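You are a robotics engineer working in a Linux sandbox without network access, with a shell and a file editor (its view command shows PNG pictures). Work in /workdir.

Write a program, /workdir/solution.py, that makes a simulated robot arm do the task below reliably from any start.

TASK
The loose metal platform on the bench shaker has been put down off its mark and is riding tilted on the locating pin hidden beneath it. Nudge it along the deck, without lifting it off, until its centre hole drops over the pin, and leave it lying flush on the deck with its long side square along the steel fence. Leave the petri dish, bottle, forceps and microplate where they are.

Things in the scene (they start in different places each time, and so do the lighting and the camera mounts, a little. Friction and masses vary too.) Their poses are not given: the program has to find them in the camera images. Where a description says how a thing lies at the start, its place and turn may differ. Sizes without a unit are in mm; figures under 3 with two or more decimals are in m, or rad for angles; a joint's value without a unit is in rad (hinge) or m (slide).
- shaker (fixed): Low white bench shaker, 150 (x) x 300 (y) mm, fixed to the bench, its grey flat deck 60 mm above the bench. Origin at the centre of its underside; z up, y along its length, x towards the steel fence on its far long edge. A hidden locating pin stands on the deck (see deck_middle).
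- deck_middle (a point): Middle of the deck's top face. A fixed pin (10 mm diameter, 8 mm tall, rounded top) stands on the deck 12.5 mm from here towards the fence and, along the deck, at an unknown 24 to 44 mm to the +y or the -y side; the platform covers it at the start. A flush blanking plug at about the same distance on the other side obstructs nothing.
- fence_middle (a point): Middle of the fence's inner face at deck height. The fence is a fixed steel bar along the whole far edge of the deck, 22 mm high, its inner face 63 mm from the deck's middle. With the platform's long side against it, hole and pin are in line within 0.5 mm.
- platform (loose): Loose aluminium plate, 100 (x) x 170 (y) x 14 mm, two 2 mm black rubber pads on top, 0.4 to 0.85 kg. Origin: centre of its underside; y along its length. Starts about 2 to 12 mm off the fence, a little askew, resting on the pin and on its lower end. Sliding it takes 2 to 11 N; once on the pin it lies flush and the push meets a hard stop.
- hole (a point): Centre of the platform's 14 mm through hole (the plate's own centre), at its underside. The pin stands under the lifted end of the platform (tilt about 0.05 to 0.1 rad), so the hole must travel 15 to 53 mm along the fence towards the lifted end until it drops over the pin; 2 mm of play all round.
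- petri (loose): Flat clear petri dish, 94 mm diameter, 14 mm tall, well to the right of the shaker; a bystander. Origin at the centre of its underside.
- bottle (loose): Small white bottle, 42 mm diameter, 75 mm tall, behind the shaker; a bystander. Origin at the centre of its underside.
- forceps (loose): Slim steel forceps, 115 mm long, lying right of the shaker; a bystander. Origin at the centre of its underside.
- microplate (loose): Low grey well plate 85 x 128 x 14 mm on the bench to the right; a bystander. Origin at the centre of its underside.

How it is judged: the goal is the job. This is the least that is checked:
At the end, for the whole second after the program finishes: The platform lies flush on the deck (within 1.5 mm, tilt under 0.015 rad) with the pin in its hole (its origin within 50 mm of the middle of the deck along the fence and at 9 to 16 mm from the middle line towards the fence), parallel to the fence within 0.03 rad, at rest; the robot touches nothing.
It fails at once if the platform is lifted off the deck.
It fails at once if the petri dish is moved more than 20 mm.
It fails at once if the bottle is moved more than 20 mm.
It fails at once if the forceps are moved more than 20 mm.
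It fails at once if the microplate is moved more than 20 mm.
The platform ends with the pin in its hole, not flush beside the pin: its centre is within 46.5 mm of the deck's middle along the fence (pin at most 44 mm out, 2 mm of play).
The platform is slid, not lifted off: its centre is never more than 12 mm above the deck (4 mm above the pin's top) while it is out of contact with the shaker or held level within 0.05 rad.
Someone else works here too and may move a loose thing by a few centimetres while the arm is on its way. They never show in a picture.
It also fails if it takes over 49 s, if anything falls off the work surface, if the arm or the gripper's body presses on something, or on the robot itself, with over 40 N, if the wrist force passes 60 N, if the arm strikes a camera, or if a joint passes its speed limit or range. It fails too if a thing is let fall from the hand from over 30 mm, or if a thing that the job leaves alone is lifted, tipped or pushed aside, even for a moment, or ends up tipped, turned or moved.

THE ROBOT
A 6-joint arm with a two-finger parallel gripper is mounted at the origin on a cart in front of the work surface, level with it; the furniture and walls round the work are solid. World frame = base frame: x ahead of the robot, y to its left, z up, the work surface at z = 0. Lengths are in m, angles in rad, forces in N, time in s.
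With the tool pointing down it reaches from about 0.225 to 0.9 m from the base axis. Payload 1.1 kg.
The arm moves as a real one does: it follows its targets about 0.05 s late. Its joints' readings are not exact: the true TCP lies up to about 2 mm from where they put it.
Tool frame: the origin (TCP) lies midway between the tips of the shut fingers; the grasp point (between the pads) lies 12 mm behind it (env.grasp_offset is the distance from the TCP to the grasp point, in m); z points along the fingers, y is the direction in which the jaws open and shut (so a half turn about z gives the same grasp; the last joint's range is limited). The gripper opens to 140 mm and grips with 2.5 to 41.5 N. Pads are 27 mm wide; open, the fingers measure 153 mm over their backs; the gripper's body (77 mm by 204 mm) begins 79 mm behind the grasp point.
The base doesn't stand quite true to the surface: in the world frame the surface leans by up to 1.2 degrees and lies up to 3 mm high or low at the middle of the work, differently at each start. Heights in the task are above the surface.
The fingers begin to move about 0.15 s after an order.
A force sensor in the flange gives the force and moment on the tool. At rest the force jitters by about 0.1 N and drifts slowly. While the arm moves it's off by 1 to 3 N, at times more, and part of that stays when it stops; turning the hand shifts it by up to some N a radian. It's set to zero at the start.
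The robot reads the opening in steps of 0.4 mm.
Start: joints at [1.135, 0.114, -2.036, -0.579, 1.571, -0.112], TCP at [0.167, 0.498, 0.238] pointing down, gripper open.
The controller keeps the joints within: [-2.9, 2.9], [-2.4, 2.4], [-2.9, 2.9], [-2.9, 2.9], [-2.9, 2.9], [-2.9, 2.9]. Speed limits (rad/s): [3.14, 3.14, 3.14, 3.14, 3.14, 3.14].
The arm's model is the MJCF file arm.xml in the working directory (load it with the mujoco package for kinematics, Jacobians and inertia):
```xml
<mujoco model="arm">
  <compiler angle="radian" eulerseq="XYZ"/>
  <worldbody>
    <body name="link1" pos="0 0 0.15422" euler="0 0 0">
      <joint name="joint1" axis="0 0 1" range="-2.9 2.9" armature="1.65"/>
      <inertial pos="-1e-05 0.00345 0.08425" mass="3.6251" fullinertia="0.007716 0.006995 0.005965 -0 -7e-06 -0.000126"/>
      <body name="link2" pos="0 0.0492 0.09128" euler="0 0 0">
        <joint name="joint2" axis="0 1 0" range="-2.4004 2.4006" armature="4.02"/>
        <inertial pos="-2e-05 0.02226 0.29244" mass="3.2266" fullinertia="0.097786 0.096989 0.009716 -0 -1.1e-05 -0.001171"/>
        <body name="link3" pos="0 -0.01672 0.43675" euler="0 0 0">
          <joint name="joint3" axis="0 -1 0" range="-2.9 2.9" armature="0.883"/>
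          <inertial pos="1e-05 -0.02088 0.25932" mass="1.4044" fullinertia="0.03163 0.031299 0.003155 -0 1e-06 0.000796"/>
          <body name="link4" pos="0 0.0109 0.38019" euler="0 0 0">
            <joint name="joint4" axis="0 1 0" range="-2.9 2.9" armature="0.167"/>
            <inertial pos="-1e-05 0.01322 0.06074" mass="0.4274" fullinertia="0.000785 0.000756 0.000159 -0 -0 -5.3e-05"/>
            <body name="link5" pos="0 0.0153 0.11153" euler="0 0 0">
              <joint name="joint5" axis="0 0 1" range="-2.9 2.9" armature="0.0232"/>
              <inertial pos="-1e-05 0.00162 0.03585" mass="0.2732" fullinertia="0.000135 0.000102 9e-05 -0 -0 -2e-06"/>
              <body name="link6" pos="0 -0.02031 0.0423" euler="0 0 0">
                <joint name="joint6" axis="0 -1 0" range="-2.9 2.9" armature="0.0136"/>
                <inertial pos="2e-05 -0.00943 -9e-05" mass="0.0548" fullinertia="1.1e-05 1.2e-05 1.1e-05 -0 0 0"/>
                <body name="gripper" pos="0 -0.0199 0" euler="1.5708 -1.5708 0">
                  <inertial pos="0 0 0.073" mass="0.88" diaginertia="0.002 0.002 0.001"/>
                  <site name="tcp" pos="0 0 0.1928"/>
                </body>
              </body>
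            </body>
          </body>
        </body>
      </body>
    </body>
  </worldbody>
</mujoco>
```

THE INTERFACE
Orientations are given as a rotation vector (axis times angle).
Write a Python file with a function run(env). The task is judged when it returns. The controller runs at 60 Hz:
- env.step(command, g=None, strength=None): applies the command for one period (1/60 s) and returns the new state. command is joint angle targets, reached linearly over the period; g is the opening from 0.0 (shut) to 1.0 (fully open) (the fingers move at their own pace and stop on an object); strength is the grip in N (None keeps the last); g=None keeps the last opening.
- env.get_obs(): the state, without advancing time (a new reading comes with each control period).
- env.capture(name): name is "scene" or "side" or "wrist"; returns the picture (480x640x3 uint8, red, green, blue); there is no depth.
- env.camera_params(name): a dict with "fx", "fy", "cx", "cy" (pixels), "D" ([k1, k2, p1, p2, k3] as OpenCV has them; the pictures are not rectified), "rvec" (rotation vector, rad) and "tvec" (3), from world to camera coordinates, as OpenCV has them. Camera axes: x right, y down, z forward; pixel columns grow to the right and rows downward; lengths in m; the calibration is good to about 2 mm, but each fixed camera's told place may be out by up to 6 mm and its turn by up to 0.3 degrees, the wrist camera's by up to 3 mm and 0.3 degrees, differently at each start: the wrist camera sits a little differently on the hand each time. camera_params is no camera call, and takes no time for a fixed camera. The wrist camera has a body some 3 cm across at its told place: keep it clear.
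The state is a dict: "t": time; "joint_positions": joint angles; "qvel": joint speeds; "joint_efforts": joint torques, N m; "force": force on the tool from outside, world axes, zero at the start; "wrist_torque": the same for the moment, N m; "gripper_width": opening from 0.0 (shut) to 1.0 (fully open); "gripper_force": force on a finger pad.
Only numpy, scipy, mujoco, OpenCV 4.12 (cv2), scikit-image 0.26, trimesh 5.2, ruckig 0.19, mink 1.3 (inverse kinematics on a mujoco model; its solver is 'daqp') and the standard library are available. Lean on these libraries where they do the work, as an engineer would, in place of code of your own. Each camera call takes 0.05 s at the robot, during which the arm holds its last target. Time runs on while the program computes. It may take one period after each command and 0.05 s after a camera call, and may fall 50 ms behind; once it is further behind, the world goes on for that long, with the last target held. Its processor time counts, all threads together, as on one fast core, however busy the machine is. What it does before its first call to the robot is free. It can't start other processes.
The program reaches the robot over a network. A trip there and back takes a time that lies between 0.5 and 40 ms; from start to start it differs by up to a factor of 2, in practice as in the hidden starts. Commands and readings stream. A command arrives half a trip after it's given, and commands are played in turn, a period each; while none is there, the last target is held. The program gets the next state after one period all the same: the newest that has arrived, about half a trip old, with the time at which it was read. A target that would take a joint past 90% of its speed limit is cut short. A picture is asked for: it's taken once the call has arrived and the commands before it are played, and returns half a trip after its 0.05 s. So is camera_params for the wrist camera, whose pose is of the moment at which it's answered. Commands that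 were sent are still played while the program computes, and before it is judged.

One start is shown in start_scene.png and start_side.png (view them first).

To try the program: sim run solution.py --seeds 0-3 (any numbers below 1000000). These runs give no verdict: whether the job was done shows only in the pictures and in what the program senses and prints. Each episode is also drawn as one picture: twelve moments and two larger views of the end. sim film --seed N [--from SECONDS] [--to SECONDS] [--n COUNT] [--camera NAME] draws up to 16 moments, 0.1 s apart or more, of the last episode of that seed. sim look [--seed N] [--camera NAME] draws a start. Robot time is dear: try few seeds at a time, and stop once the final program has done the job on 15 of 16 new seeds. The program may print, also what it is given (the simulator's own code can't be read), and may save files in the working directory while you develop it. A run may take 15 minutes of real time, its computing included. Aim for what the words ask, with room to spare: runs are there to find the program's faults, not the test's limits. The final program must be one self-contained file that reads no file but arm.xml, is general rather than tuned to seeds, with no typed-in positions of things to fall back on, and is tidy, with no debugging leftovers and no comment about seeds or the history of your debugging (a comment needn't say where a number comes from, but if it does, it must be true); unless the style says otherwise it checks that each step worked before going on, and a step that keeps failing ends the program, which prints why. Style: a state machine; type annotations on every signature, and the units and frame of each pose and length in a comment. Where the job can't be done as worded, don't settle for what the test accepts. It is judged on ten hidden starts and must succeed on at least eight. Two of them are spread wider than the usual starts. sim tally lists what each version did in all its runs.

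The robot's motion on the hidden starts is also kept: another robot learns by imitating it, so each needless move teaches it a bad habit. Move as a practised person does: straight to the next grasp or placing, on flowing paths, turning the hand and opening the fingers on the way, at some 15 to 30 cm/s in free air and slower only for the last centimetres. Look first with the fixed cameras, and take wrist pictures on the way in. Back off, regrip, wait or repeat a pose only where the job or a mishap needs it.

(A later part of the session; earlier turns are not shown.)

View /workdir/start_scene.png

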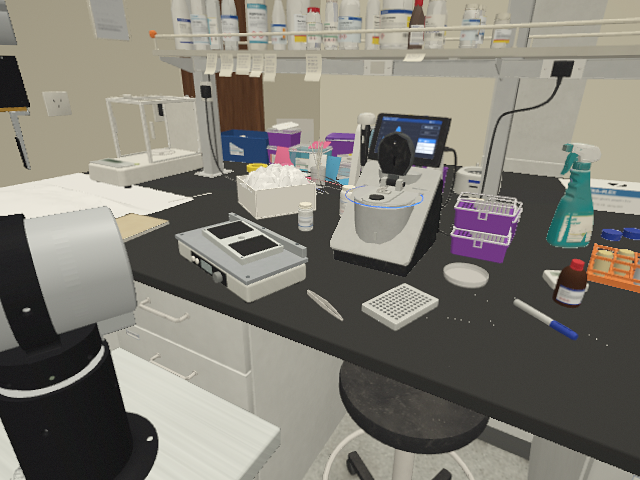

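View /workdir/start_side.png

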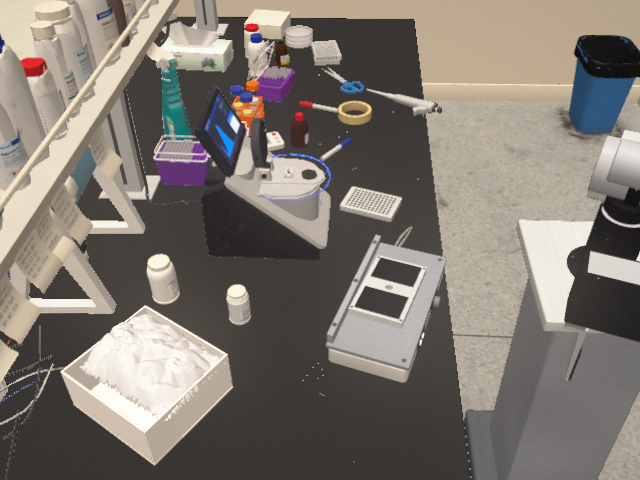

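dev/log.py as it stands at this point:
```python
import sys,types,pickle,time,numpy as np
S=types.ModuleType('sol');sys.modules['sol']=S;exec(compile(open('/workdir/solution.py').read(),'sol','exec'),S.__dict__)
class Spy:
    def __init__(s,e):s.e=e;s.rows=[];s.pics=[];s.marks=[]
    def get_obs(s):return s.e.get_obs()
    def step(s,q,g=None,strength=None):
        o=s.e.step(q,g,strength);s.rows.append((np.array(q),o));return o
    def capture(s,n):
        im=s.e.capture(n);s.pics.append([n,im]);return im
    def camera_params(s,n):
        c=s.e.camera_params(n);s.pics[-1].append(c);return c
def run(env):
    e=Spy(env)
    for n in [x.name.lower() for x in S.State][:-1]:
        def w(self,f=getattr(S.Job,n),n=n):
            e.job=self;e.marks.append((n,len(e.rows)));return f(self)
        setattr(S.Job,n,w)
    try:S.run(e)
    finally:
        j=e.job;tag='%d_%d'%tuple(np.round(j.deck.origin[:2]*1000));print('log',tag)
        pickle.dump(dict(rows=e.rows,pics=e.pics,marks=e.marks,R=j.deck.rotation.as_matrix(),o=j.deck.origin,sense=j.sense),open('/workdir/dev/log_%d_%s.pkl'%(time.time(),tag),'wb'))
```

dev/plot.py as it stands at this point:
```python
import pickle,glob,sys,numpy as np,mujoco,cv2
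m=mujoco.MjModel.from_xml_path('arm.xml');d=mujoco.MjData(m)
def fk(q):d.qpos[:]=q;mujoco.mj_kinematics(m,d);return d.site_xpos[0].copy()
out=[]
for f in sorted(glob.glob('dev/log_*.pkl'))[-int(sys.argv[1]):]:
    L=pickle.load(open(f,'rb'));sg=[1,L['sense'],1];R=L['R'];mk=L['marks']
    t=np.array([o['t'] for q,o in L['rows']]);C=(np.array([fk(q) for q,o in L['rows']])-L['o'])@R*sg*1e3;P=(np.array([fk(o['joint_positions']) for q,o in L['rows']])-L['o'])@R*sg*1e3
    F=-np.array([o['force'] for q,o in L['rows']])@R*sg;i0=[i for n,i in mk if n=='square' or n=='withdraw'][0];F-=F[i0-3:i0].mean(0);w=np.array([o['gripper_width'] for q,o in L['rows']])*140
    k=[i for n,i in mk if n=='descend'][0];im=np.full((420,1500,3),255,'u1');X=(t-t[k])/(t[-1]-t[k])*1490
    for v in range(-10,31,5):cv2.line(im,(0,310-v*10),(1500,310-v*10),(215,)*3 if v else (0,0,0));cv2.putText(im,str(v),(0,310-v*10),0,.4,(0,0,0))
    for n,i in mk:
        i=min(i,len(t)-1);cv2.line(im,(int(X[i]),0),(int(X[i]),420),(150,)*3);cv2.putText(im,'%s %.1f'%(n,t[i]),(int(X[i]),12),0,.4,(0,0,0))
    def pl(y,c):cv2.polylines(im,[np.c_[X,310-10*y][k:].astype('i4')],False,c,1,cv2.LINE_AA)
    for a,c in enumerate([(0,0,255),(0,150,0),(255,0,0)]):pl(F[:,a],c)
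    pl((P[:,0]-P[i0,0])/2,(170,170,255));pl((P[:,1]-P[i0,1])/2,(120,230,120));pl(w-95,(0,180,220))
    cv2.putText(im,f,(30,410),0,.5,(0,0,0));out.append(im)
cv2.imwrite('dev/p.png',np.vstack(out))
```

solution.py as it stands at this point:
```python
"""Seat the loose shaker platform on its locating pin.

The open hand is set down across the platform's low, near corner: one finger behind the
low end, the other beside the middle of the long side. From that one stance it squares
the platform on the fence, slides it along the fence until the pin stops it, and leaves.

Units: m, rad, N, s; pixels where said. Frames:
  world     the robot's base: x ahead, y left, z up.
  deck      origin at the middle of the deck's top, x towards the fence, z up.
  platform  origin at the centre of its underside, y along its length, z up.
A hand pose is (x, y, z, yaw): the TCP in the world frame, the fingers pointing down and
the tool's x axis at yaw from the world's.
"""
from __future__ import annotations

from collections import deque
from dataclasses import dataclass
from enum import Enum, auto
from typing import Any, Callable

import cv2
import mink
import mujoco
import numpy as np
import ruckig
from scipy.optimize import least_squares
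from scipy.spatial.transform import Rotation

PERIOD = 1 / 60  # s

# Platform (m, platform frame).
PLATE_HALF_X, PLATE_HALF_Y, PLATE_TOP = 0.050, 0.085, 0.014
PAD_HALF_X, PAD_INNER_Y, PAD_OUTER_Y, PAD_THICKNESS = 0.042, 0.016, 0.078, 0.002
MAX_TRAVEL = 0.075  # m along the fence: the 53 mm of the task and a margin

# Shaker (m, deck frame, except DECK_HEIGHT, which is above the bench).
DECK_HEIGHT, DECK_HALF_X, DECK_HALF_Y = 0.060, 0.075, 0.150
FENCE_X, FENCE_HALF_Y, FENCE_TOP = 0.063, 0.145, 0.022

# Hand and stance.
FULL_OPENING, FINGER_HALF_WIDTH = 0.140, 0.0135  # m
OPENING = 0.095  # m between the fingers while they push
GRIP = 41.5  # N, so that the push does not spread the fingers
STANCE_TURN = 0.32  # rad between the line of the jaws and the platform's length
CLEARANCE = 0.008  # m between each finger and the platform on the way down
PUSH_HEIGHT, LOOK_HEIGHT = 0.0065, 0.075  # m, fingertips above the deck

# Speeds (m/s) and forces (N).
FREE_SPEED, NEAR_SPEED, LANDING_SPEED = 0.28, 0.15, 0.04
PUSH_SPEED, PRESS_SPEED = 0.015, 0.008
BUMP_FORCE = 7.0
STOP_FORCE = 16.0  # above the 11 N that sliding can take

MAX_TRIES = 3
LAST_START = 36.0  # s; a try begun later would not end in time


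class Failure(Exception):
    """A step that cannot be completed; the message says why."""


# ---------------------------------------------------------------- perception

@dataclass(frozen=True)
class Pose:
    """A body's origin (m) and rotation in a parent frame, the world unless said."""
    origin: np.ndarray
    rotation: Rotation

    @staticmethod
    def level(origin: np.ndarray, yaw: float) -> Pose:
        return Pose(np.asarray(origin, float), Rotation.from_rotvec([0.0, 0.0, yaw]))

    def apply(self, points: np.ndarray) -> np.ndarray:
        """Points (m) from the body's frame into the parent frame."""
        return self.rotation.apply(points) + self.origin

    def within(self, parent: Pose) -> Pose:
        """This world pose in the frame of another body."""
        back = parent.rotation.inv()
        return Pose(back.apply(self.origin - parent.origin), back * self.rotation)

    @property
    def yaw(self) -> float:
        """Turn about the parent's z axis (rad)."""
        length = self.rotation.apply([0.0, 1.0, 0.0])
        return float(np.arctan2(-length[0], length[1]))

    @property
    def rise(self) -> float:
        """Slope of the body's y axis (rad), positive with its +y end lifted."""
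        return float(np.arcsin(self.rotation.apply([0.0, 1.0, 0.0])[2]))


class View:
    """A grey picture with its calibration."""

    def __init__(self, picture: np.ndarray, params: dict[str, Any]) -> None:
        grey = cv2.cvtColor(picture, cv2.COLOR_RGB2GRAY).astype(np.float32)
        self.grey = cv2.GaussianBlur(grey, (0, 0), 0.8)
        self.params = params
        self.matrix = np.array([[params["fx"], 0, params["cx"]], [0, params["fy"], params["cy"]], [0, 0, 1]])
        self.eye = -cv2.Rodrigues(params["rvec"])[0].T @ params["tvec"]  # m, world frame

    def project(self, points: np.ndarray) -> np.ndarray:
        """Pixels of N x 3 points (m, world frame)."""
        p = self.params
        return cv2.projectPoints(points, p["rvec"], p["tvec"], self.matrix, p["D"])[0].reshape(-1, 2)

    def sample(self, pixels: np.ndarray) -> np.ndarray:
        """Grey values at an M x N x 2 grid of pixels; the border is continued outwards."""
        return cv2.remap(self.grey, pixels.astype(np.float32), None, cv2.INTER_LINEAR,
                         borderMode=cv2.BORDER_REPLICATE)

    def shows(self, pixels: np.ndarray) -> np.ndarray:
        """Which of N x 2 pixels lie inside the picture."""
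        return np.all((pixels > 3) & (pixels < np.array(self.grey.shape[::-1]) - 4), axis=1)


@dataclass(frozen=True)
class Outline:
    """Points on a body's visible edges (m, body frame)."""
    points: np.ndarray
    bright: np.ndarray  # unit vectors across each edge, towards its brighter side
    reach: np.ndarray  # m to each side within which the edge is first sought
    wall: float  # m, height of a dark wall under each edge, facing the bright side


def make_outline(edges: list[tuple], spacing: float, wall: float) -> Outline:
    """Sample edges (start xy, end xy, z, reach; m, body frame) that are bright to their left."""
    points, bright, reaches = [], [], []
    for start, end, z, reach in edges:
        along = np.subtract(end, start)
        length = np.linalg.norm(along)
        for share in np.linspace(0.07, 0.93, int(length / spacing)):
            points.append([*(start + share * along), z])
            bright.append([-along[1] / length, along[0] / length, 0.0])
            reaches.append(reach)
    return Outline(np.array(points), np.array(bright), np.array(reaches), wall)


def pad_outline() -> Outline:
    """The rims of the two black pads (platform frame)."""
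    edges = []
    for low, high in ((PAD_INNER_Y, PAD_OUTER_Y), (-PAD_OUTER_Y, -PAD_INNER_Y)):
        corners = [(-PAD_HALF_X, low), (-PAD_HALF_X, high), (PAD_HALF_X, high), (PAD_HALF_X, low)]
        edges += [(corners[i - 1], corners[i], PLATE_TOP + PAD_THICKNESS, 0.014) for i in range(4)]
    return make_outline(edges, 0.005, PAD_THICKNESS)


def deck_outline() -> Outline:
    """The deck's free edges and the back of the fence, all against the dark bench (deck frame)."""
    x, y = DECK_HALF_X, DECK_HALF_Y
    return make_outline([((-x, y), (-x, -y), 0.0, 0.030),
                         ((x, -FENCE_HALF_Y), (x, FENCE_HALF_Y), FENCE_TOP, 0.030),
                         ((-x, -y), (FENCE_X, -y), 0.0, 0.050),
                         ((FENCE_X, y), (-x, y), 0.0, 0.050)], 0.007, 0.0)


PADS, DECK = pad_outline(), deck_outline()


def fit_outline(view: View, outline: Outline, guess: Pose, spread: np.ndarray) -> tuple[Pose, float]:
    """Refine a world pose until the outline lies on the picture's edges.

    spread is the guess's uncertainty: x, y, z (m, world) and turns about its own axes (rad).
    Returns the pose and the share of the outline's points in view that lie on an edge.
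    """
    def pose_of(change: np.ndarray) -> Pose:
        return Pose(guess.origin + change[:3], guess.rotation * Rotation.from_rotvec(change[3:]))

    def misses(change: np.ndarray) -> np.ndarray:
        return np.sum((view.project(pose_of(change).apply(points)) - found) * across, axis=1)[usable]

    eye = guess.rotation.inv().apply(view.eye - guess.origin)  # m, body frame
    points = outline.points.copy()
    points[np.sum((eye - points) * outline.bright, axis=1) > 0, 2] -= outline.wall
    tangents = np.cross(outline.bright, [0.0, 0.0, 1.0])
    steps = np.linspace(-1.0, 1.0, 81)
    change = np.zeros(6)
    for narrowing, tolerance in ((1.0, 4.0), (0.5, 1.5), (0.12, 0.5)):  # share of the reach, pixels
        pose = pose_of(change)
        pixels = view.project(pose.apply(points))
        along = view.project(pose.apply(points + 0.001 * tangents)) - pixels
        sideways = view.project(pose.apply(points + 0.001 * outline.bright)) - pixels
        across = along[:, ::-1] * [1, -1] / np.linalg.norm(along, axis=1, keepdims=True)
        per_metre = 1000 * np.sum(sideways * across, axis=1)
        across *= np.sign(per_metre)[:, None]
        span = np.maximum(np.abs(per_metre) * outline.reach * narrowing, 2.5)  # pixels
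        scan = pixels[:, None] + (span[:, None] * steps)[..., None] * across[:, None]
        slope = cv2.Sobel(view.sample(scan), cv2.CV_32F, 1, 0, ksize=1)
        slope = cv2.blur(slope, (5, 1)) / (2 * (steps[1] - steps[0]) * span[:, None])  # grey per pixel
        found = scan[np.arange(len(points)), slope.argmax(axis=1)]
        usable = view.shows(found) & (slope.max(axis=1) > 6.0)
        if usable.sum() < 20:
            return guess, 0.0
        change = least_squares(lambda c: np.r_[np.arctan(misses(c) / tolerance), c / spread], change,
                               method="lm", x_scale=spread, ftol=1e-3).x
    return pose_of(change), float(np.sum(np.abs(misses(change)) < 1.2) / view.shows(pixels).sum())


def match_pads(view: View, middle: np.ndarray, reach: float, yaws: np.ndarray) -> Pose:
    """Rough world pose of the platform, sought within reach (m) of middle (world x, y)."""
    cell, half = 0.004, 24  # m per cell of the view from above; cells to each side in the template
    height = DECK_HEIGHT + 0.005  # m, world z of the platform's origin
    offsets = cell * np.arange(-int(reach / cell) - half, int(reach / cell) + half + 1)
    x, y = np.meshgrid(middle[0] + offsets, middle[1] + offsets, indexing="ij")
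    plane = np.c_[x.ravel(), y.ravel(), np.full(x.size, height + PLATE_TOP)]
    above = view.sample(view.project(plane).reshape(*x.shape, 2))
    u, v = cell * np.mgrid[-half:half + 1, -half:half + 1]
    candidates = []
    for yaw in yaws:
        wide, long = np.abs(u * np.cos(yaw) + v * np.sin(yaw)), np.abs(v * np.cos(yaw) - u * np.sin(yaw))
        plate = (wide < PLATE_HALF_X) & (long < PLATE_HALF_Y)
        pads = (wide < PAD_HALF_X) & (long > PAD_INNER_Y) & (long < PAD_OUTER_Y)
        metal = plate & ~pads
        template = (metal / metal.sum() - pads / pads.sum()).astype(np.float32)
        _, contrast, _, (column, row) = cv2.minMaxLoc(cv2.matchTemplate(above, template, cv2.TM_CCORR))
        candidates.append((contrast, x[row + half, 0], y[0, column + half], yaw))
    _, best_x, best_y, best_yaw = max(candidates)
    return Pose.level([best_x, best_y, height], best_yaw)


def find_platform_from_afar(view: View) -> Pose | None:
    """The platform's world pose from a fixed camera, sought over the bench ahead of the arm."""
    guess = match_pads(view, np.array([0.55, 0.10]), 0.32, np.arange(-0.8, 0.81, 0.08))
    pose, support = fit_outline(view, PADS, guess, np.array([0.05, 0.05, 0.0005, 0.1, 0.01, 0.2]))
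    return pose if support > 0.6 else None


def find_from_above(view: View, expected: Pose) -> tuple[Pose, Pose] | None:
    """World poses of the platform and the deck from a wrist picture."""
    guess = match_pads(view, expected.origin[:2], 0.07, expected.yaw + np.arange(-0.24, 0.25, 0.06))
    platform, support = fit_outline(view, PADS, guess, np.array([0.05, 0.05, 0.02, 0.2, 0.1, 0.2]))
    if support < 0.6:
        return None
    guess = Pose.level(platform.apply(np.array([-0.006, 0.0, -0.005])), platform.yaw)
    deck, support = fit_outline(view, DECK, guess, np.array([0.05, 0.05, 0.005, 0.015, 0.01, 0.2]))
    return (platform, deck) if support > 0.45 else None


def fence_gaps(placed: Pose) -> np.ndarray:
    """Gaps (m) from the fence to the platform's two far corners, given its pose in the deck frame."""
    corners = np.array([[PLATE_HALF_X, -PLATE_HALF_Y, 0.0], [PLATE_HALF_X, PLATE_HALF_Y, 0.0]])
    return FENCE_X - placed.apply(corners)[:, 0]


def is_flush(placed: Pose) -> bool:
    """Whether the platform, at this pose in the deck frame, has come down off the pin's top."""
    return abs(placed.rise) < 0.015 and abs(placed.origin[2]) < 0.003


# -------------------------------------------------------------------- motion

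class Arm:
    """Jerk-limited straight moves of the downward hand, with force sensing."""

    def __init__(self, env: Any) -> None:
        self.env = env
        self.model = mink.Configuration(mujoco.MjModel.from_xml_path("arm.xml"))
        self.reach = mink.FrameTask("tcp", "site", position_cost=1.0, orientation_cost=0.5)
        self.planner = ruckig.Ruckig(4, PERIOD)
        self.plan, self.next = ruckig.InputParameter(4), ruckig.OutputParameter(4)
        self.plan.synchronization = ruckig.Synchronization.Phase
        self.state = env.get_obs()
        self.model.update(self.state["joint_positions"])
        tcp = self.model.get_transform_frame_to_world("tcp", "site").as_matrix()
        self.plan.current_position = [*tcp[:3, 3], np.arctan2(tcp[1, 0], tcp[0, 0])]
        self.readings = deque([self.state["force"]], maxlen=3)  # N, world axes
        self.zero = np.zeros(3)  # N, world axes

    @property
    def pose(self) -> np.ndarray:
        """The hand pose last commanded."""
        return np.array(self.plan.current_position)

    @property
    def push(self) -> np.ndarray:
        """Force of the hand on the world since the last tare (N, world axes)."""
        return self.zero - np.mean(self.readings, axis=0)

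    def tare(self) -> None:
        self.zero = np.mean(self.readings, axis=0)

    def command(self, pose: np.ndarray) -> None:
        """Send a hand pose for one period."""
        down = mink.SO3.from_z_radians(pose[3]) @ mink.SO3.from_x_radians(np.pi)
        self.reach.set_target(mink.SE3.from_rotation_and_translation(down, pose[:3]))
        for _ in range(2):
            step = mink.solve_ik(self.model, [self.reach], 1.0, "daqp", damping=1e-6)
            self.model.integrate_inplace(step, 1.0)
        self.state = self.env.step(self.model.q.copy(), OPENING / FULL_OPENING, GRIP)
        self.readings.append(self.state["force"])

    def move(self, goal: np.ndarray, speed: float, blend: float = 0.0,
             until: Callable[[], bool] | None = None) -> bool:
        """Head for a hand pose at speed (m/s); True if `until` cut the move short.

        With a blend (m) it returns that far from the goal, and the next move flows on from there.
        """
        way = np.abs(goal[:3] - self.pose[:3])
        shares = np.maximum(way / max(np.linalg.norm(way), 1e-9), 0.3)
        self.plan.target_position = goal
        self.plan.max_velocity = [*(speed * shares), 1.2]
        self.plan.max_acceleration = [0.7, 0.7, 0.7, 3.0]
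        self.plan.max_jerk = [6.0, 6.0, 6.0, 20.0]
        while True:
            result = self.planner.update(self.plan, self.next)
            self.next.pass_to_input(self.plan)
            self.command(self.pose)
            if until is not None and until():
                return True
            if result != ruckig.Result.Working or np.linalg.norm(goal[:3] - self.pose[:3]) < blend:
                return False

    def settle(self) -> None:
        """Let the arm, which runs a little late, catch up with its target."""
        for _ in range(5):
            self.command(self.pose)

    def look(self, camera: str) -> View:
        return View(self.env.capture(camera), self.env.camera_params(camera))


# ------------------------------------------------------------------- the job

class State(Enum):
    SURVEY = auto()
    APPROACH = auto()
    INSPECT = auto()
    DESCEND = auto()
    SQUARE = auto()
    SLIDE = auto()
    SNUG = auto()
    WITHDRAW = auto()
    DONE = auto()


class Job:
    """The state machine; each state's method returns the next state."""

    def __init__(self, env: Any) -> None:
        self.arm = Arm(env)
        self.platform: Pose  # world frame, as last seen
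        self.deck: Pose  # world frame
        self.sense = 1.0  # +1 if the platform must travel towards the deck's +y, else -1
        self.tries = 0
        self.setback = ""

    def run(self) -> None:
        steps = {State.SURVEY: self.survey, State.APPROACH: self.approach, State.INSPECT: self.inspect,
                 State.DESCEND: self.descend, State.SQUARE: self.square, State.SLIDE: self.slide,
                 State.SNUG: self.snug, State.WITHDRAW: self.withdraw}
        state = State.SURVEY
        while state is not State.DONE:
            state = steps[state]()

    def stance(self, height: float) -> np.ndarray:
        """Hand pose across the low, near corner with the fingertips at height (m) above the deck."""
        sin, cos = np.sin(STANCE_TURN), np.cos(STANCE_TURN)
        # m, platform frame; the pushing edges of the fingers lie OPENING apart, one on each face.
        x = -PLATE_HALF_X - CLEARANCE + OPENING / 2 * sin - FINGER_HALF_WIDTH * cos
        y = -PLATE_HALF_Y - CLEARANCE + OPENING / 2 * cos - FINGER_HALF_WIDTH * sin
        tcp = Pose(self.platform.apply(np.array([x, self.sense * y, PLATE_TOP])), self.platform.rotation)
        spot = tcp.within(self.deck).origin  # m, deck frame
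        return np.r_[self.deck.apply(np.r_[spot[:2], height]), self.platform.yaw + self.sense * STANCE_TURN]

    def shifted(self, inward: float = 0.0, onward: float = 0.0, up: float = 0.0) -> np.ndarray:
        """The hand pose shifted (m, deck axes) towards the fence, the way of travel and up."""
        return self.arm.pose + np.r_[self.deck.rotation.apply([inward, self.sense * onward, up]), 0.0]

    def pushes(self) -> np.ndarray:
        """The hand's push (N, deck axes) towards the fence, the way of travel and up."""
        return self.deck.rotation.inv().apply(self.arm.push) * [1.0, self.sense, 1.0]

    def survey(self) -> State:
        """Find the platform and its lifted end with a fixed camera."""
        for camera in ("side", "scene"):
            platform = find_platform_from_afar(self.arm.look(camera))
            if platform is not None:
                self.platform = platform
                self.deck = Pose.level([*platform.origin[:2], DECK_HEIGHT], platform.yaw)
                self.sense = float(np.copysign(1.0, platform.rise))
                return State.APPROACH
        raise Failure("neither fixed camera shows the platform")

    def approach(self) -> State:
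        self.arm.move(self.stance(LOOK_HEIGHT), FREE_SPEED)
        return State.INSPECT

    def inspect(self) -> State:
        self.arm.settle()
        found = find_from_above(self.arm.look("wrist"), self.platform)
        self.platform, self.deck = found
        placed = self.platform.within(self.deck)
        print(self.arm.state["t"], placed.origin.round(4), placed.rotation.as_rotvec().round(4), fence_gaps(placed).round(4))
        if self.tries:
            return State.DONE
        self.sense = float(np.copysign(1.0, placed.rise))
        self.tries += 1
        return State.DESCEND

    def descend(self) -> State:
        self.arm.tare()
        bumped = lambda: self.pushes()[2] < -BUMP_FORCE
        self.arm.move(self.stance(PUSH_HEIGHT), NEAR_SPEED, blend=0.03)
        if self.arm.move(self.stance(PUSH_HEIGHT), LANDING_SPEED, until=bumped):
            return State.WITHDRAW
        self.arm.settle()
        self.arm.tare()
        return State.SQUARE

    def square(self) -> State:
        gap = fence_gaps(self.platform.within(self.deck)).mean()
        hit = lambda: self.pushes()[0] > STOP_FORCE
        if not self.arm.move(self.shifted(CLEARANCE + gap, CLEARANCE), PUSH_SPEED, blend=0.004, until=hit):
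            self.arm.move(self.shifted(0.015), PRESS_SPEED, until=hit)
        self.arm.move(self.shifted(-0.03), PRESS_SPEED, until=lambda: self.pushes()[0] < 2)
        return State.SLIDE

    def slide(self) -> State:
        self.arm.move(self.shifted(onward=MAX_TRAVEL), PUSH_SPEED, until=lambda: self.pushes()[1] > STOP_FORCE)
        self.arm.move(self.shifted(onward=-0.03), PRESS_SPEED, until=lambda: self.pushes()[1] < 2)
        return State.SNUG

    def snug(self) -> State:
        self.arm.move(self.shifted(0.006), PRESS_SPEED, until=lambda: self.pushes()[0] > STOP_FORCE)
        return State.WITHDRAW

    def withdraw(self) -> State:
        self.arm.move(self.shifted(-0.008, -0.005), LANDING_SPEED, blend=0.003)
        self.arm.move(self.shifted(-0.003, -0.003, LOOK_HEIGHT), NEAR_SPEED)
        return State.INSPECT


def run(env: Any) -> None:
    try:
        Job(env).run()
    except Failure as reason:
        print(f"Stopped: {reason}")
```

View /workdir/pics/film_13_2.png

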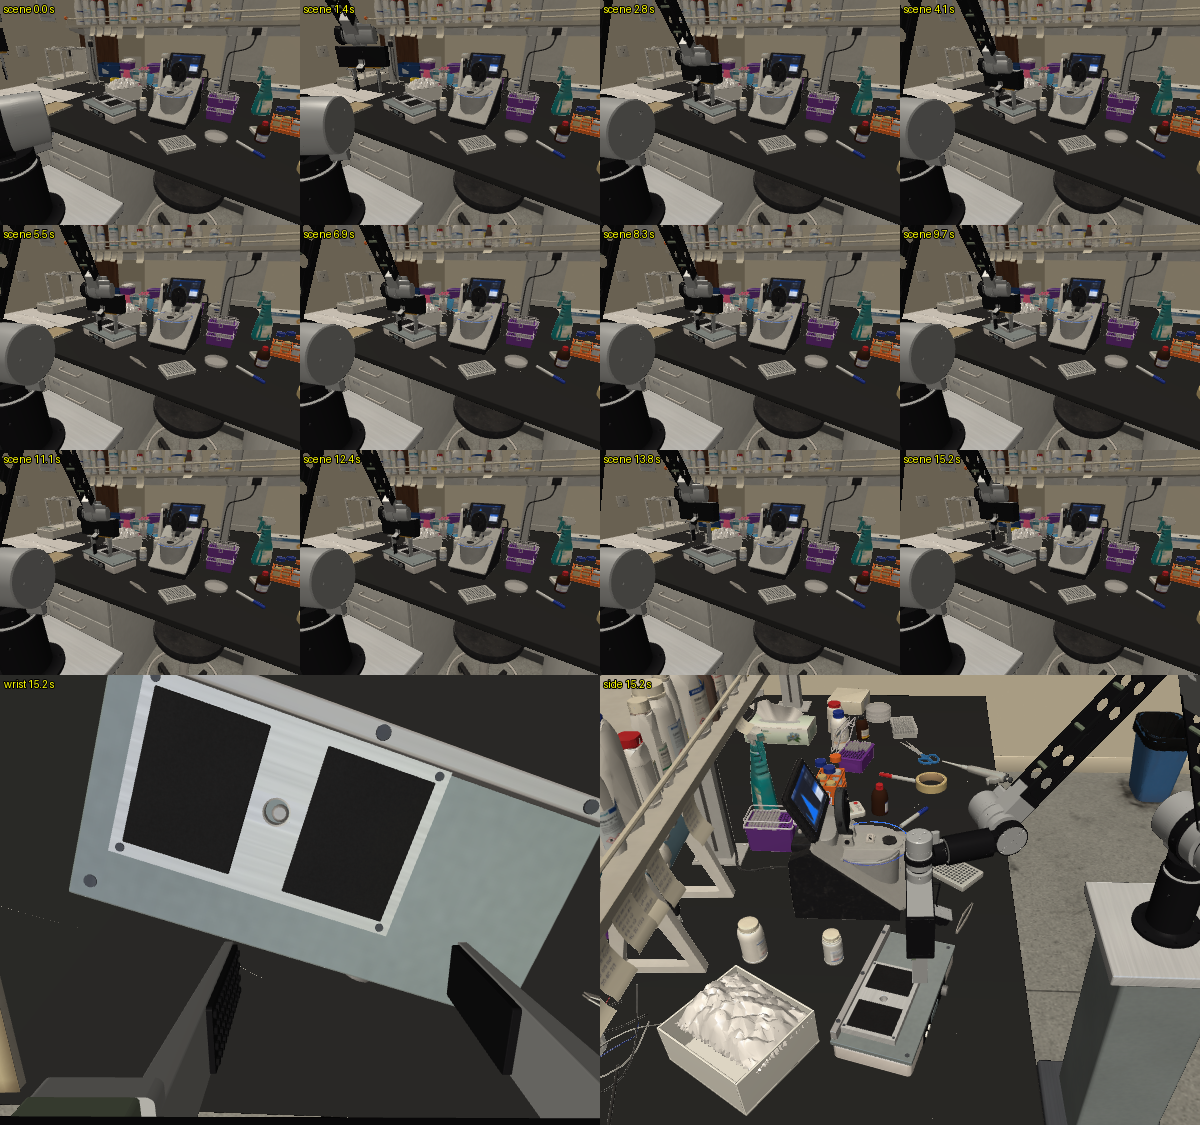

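```bash
cd /workdir; python - <<'E'
s=open('solution.py').read()
def rep(a,b):
    global s
    assert s.count(a)==1,a
    s=s.replace(a,b)
rep('''    for narrowing, tolerance in ((1.0, 4.0), (0.5, 1.5), (0.12, 0.5)):  # share of the reach, pixels
''','''    for narrowing, leniency in ((1.0, 0.3), (0.4, 0.15), (0.1, 0.15)):  # shares of the reach and of the span
''')
rep('''        usable = view.shows(found) & (slope.max(axis=1) > 6.0)
        if usable.sum() < 20:
            return guess, 0.0
''','''        usable = view.shows(pixels) & view.shows(found) & (slope.max(axis=1) > 6.0)
        if usable.sum() < 20:
            return guess, 0.0
        tolerance = leniency * span[usable]  # pixels; larger misses count as outliers
''')
rep("0.0, 0.030),\n                         ((x,","0.0, 0.040),\n                         ((x,")
rep("FENCE_TOP, 0.030)","FENCE_TOP, 0.040)")
rep("0.0, 0.050),\n","0.0, 0.035),\n"); rep("0.0, 0.050)]","0.0, 0.035)]")
a=s.index("def find_from_above");b=s.index("def fence_gaps")
s=s[:a]+'''def find_from_above(view: View, platform: Pose, deck: Pose) -> tuple[Pose, Pose] | None:
    """World poses of the platform and the deck from a wrist picture, given their last known ones."""
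    guess = match_pads(view, deck.origin[:2], 0.08, platform.yaw + np.arange(-0.3, 0.31, 0.06))
    platform, support = fit_outline(view, PADS, guess, np.array([0.05, 0.05, 0.02, 0.2, 0.1, 0.2]))
    if support < 0.6:
        return None
    for guess in (deck, deck_under(platform)):
        guess = Pose.level([*guess.origin[:2], DECK_HEIGHT], guess.yaw)
        deck, support = fit_outline(view, DECK, guess, np.array([0.05, 0.05, 0.005, 0.015, 0.01, 0.2]))
        if support > 0.6:
            return platform, deck
    return None


def deck_under(platform: Pose) -> Pose:
    """Rough world pose of the deck: the platform starts near its middle."""
    return Pose.level([*platform.origin[:2], DECK_HEIGHT], platform.yaw)


'''+s[b:]
a=s.index("def is_flush");b=s.index("# -------------------------------------------------------------------- motion")
s=s[:a]+'''def is_on_pin(placed: Pose) -> bool:
    """Whether the platform, at this pose in the deck frame, is flush where it must cover the pin."""
    return abs(placed.rise) < 0.02 and abs(placed.origin[2]) < 0.003 and abs(placed.origin[1]) < 0.050


def is_square(placed: Pose) -> bool:
    """Whether the platform, at this pose in the deck frame, lies along the fence."""
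    return bool(fence_gaps(placed).max() < 0.002)


'''+s[b:]
a=s.index("PUSH_HEIGHT, LOOK");b=s.index("class Failure")
s=s[:a]+'''PLAY = 0.0005  # m by which a finger eases off after a hard stop
PUSH_HEIGHT, CLEAR_HEIGHT, LOOK_HEIGHT = 0.0065, 0.040, 0.080  # m, fingertips above the deck

# Speeds (m/s) and forces (N).
FREE_SPEED, NEAR_SPEED, LANDING_SPEED = 0.28, 0.15, 0.04
PUSH_SPEED, PRESS_SPEED = 0.018, 0.010
BUMP_FORCE = 6.0  # a finger has come down on something
STOP_FORCE = 14.0  # a hard stop: more than the 11 N that sliding can take
FORCE_STEP = 3.0  # added to STOP_FORCE for each repeated try
FORCE_LIMIT = 30.0  # in any direction

MAX_TRIES = 3
MAX_BLIND_LOOKS = 2
LAST_START = 35.0  # s; a try begun later might not end in time


'''+s[b:]
rep('''        self.model.update(self.state["joint_positions"])
        tcp = self.model.get_transform_frame_to_world("tcp", "site").as_matrix()
        self.plan.current_position = [*tcp[:3, 3], np.arctan2(tcp[1, 0], tcp[0, 0])]
''','''        self.commanded.update(self.state["joint_positions"])
        self.plan.current_position = self.measure()
''')
rep('''        self.model = mink.Configuration(mujoco.MjModel.from_xml_path("arm.xml"))
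''','''        model = mujoco.MjModel.from_xml_path("arm.xml")
        self.commanded, self.measured = mink.Configuration(model), mink.Configuration(model)
''')
s=s.replace("self.model","self.commanded").replace("self.reach","self.task")
rep('''    def tare(self)''','''    def measure(self) -> np.ndarray:
        """The hand pose by the joints' readings; under load it falls short of the commanded one."""
        self.measured.update(self.state["joint_positions"])
        tcp = self.measured.get_transform_frame_to_world("tcp", "site").as_matrix()
        return np.r_[tcp[:3, 3], np.arctan2(tcp[1, 0], tcp[0, 0])]

    def tare(self)''')
a=s.index("    def shifted");b=s.index("def run(env")
s=s[:a]+'''    def shifted(self, inward: float = 0.0, onward: float = 0.0, up: float = 0.0) -> np.ndarray:
        """The commanded hand pose shifted (m) along the push axes."""
        return self.arm.pose + np.r_[self.deck.rotation.apply([inward, self.sense * onward, up]), 0.0]

    def on_push_axes(self, vector: np.ndarray) -> np.ndarray:
        """A world vector's components along the push axes."""
        return self.deck.rotation.inv().apply(vector) * [1.0, self.sense, 1.0]

    def stopped(self, axis: int) -> bool:
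        """Whether the hand has met a hard stop along a push axis."""
        limit = STOP_FORCE + FORCE_STEP * (self.tries - 1)  # N
        return self.on_push_axes(self.arm.push)[axis] > limit or np.linalg.norm(self.arm.push) > FORCE_LIMIT

    def bumped(self) -> bool:
        return -self.on_push_axes(self.arm.push)[UP] > BUMP_FORCE

    def ease_off(self, axis: int) -> None:
        """Take the load off a hard stop, leaving the finger just beside the platform."""
        shift = np.zeros(3)  # m, push axes
        shift[axis] = self.on_push_axes((self.arm.measure() - self.arm.pose)[:3])[axis] - PLAY
        self.arm.move(self.shifted(*shift), LANDING_SPEED, blend=0.0001)

    def survey(self) -> State:
        """Find the platform and its lifted end with a fixed camera."""
        for camera in ("side", "scene"):
            platform = find_platform_from_afar(self.arm.look(camera))
            if platform is not None:
                self.platform, self.deck = platform, deck_under(platform)
                self.sense = float(np.copysign(1.0, platform.rise))
                return State.APPROACH
        raise Failure("neither fixed camera shows the platform")

    def approach(self) -> State:
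        """Travel to above the stance, turning the hand and setting the jaws on the way."""
        self.arm.move(self.stance(LOOK_HEIGHT), FREE_SPEED)
        return State.INSPECT

    def inspect(self) -> State:
        """Measure the platform on the deck with the wrist camera and decide what is left to do."""
        self.arm.settle()
        found = find_from_above(self.arm.look("wrist"), self.platform, self.deck)
        if found is None:
            return State.WIDEN_VIEW
        self.platform, self.deck = found
        placed = self.platform.within(self.deck)
        report = (f"tilt {placed.rise:+.3f} rad, {1000 * placed.origin[1]:+.1f} mm along the deck, "
                  f"up to {1000 * fence_gaps(placed).max():.1f} mm off the fence")
        if is_on_pin(placed) and is_square(placed):
            print(f"Platform seated: {report}.")
            return State.DONE
        if self.tries >= MAX_TRIES or self.arm.state["t"] > LAST_START:
            raise Failure(f"the platform is not seated after {self.tries} tries: {report}")
        if not is_on_pin(placed):
            self.sense = float(np.copysign(1.0, placed.rise))
        self.tries += 1
        print(f"Try {self.tries}: {report}.")
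        return State.DESCEND

    def widen_view(self) -> State:
        """Rise so that the wrist camera takes in more of the shaker."""
        self.blind_looks += 1
        if self.blind_looks > MAX_BLIND_LOOKS:
            raise Failure("the wrist camera does not show the platform on the deck")
        self.arm.move(self.shifted(up=0.04), NEAR_SPEED)
        return State.INSPECT

    def descend(self) -> State:
        """Lower the fingers on either side of the low, near corner."""
        self.arm.tare()
        self.arm.move(self.stance(CLEAR_HEIGHT), NEAR_SPEED, blend=0.006)
        if self.arm.move(self.stance(PUSH_HEIGHT), LANDING_SPEED, blend=0.0002, until=self.bumped):
            print("A finger came down on something.")
            self.arm.move(self.stance(LOOK_HEIGHT), NEAR_SPEED)
            return State.INSPECT
        self.arm.tare()
        return State.SQUARE

    def square(self) -> State:
        """Close in on both faces and push the long side against the fence."""
        gap = fence_gaps(self.platform.within(self.deck)).mean()  # m
        at_fence = partial(self.stopped, INWARD)
        if not (self.arm.move(self.shifted(CLEARANCE + gap, CLEARANCE), 1.5 * PUSH_SPEED, 0.002, at_fence)
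                or self.arm.move(self.shifted(inward=0.016), PRESS_SPEED, until=at_fence)):
            print("The platform did not meet the fence.")
            return State.WITHDRAW
        self.ease_off(INWARD)
        return State.SLIDE

    def slide(self) -> State:
        """Push the low end along the fence until the hole has dropped over the pin."""
        if not self.arm.move(self.shifted(onward=MAX_TRAVEL), PUSH_SPEED, until=partial(self.stopped, ONWARD)):
            print("The pin did not stop the platform.")
            return State.WITHDRAW
        self.ease_off(ONWARD)
        return State.SNUG

    def snug(self) -> State:
        """Close the play left between the seated platform and the fence."""
        self.arm.move(self.shifted(inward=0.008), PRESS_SPEED, until=partial(self.stopped, INWARD))
        return State.WITHDRAW

    def withdraw(self) -> State:
        """Draw both fingers off the platform, then rise."""
        self.arm.move(self.shifted(-0.009, -0.005), 2 * LANDING_SPEED, blend=0.002)
        self.arm.move(self.shifted(up=LOOK_HEIGHT - PUSH_HEIGHT), NEAR_SPEED)
        return State.INSPECT


'''+s[b:]
rep("    INSPECT = auto()\n","    INSPECT = auto()\n    WIDEN_VIEW = auto()\n")
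rep('''        self.setback = ""\n''',"        self.blind_looks = 0\n")
rep('''                 State.DESCEND: self.descend, State.SQUARE: self.square, State.SLIDE: self.slide,
                 State.SNUG: self.snug, State.WITHDRAW: self.withdraw}''','''                 State.WIDEN_VIEW: self.widen_view, State.DESCEND: self.descend, State.SQUARE: self.square,
                 State.SLIDE: self.slide, State.SNUG: self.snug, State.WITHDRAW: self.withdraw}''')
rep("from typing","from functools import partial\nfrom typing")
rep("PERIOD = 1 / 60  # s\n","PERIOD = 1 / 60  # s\nINWARD, ONWARD, UP = range(3)  # the push axes\n")
rep("A hand pose is","The push axes are the deck's: inward (towards the fence), onward (towards the pin) and up.\nA hand pose is")
open('solution.py','w').write(s)
E
cat > dev/tv2.py <<'E'
import sys;sys.path.insert(0,'.')
import pickle,glob,time,numpy as np,solution as S
np.set_printoptions(precision=4,suppress=True,linewidth=170)
f0=S.fit_outline
def f(*a):
    r=f0(*a);print(' %.2f'%r[1],end=' ');return r
S.fit_outline=f
for p in sorted(glob.glob('dev/log_*.pkl'))[-int(sys.argv[1]):]:
    L=pickle.load(open(p,'rb'));pl=S.find_platform_from_afar(S.View(*L['pics'][0][1:]));dk=S.deck_under(pl);print(p,pl.origin,round(pl.yaw,3),round(pl.rise,3))
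    for n,im,c in L['pics'][1:]:
        r=S.find_from_above(S.View(im,c),pl,dk)
        if r:pl,dk=r;x=pl.within(dk);print(dk.origin,dk.rotation.as_rotvec(),x.origin,x.rotation.as_rotvec(),S.fence_gaps(x))
        else:print('NONE')
E
python dev/tv2.py 3; sim run dev/log.py --seeds 3-6; python dev/plot.py 4; python dev/tv2.py 4
```

View /workdir/dev/p.png

```text
 1.00 dev/log_1799215092_509_258.pkl [0.5312 0.2085 0.0648] 0.275 0.075
 1.00  0.91 [0.5225 0.2123 0.0573] [-0.0022  0.008   0.286 ] [ 0.0059 -0.0028  0.0064] [ 0.0706  0.0136 -0.0151] [0.0084 0.0058]
 1.00  0.94 [0.5225 0.2118 0.0571] [0.0003 0.0125 0.2836] [0.0131 0.0343 0.0005] [-0.0025  0.     -0.0001] [-0.0001 -0.0001]
 1.00 dev/log_1799215093_501_141.pkl [0.507  0.1512 0.0648] -0.291 -0.04
 0.88  0.97 [0.5019 0.1414 0.0611] [ 0.0124  0.0033 -0.3119] [0.003  0.0055 0.0064] [-0.069  -0.0086  0.0165] [0.0086 0.0114]
 0.88  0.92 [0.5015 0.1416 0.0609] [ 0.01   -0.0006 -0.3127] [ 0.0131 -0.0352  0.0002] [-0.0044 -0.0067  0.0008] [-0.0002 -0.    ]
 1.00 dev/log_1799215093_595_316.pkl [0.5951 0.2728 0.0647] -0.264 0.094
 0.98  0.94 [0.5817 0.2644 0.059 ] [ 0.012  -0.0046 -0.269 ] [ 0.0038 -0.0009  0.0059] [ 0.0569 -0.0112 -0.0023] [0.0093 0.009 ]
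 1.00  0.92 [0.5814 0.2647 0.0586] [ 0.0064 -0.0058 -0.2676] [0.0132 0.0403 0.0005] [ 0.004  -0.0077 -0.0008] [-0.0001 -0.0003]
seed 3: ran (12.22 s, 0.05 s of it while the program computed)
  peaks (forces smoothed over 0.04 s; joint_speed as a share of its limit): {'wrist_N': 28.28, 'joint_speed': 0.23}
  printed:
    Try 1: tilt +0.064 rad, -0.7 mm along the deck, up to 9.7 mm off the fence.
    Platform seated: tilt +0.000 rad, +34.8 mm along the deck, up to -0.0 mm off the fence.
    log 454_126
seed 4: stopped at 12.32 s: the force at the wrist passed 60 N (12.32 s)
  peaks (forces smoothed over 0.04 s; joint_speed as a share of its limit): {'wrist_N': 60.19, 'joint_speed': 0.45}
  printed:
    Try 1: tilt -0.078 rad, -1.0 mm along the deck, up to 10.7 mm off the fence.
    The pin did not stop the platform.
    Try 2: tilt +0.060 rad, -69.1 mm along the deck, up to 11.0 mm off the fence.
    log 546_223
seed 5: ran (10.87 s)
  peaks (forces smoothed over 0.04 s; joint_speed as a share of its limit): {'wrist_N': 55.81, 'joint_speed': 0.19}
  printed:
    Try 1: tilt +0.064 rad, -1.0 mm along the deck, up to 11.7 mm off the fence.
    Platform seated: tilt +0.011 rad, +33.6 mm along the deck, up to 0.1 mm off the fence.
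    log 530_215
seed 6: ran (12.42 s, 0.06 s of it while the program computed)
  peaks (forces smoothed over 0.04 s; joint_speed as a share of its limit): {'wrist_N': 28.07, 'joint_speed': 0.2}
  printed:
    Try 1: tilt +0.068 rad, -8.1 mm along the deck, up to 7.7 mm off the fence.
    Platform seated: tilt +0.004 rad, +38.7 mm along the deck, up to 0.0 mm off the fence.
    log 479_216
seed 3 drawn, picture: /workdir/pics/film_17_3.png
seed 4 drawn, picture: /workdir/pics/film_17_4.png
seed 5 drawn, picture: /workdir/pics/film_17_5.png
seed 6 drawn, picture: /workdir/pics/film_17_6.png
4 run
 1.00 dev/log_1799215213_454_126.pkl [0.4612 0.1257 0.0648] 0.073 0.076
 1.00  0.90 [0.4549 0.1262 0.0532] [ 0.0079 -0.0134  0.0463] [ 0.0054 -0.0007  0.0064] [ 0.0639 -0.008   0.0243] [0.0055 0.0097]
 1.00  0.93 [0.4542 0.1262 0.0526] [ 0.0025 -0.0199  0.0477] [0.0131 0.0348 0.0004] [ 0.0001 -0.0019  0.0003] [-0.0001 -0.    ]
 1.00 dev/log_1799215213_530_215.pkl [0.5334 0.2139 0.0648] -0.103 0.096
 0.97  0.90 [0.5307 0.2151 0.0578] [ 0.0137 -0.0019 -0.1439] [ 0.0043 -0.001   0.006 ] [0.0644 0.0016 0.0345] [0.0058 0.0117]
 0.99  0.90 [0.5304 0.2148 0.0574] [ 0.0116 -0.0008 -0.1437] [0.0129 0.0336 0.0003] [0.0106 0.0063 0.0007] [0.     0.0001]
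 0.98 dev/log_1799215214_479_216.pkl [0.4876 0.2088 0.0649] -0.057 0.068
 1.00  0.92 [0.4795 0.2164 0.0631] [-0.0031  0.0086 -0.0823] [ 0.0075 -0.0081  0.0058] [0.0683 0.0016 0.0263] [0.0032 0.0077]
 0.99  0.91 [0.4793 0.2156 0.0628] [ 0.0003  0.01   -0.0837] [0.0131 0.0387 0.0002] [ 0.0039 -0.0002 -0.0011] [ 0.     -0.0001]
 1.00 dev/log_1799215215_546_223.pkl [0.5535 0.2171 0.0648] -0.226 -0.071
 0.98  0.93 [0.546  0.2224 0.0571] [-0.0036  0.0056 -0.2718] [ 0.0057 -0.001   0.0068] [-0.0784 -0.0037  0.0388] [0.0041 0.0107]
 0.85  0.79 [0.5462 0.2226 0.0569] [-0.0072  0.0073 -0.2704] [ 0.0067 -0.0691  0.0055] [ 0.0605 -0.0044  0.0545] [0.0017 0.011 ]
```

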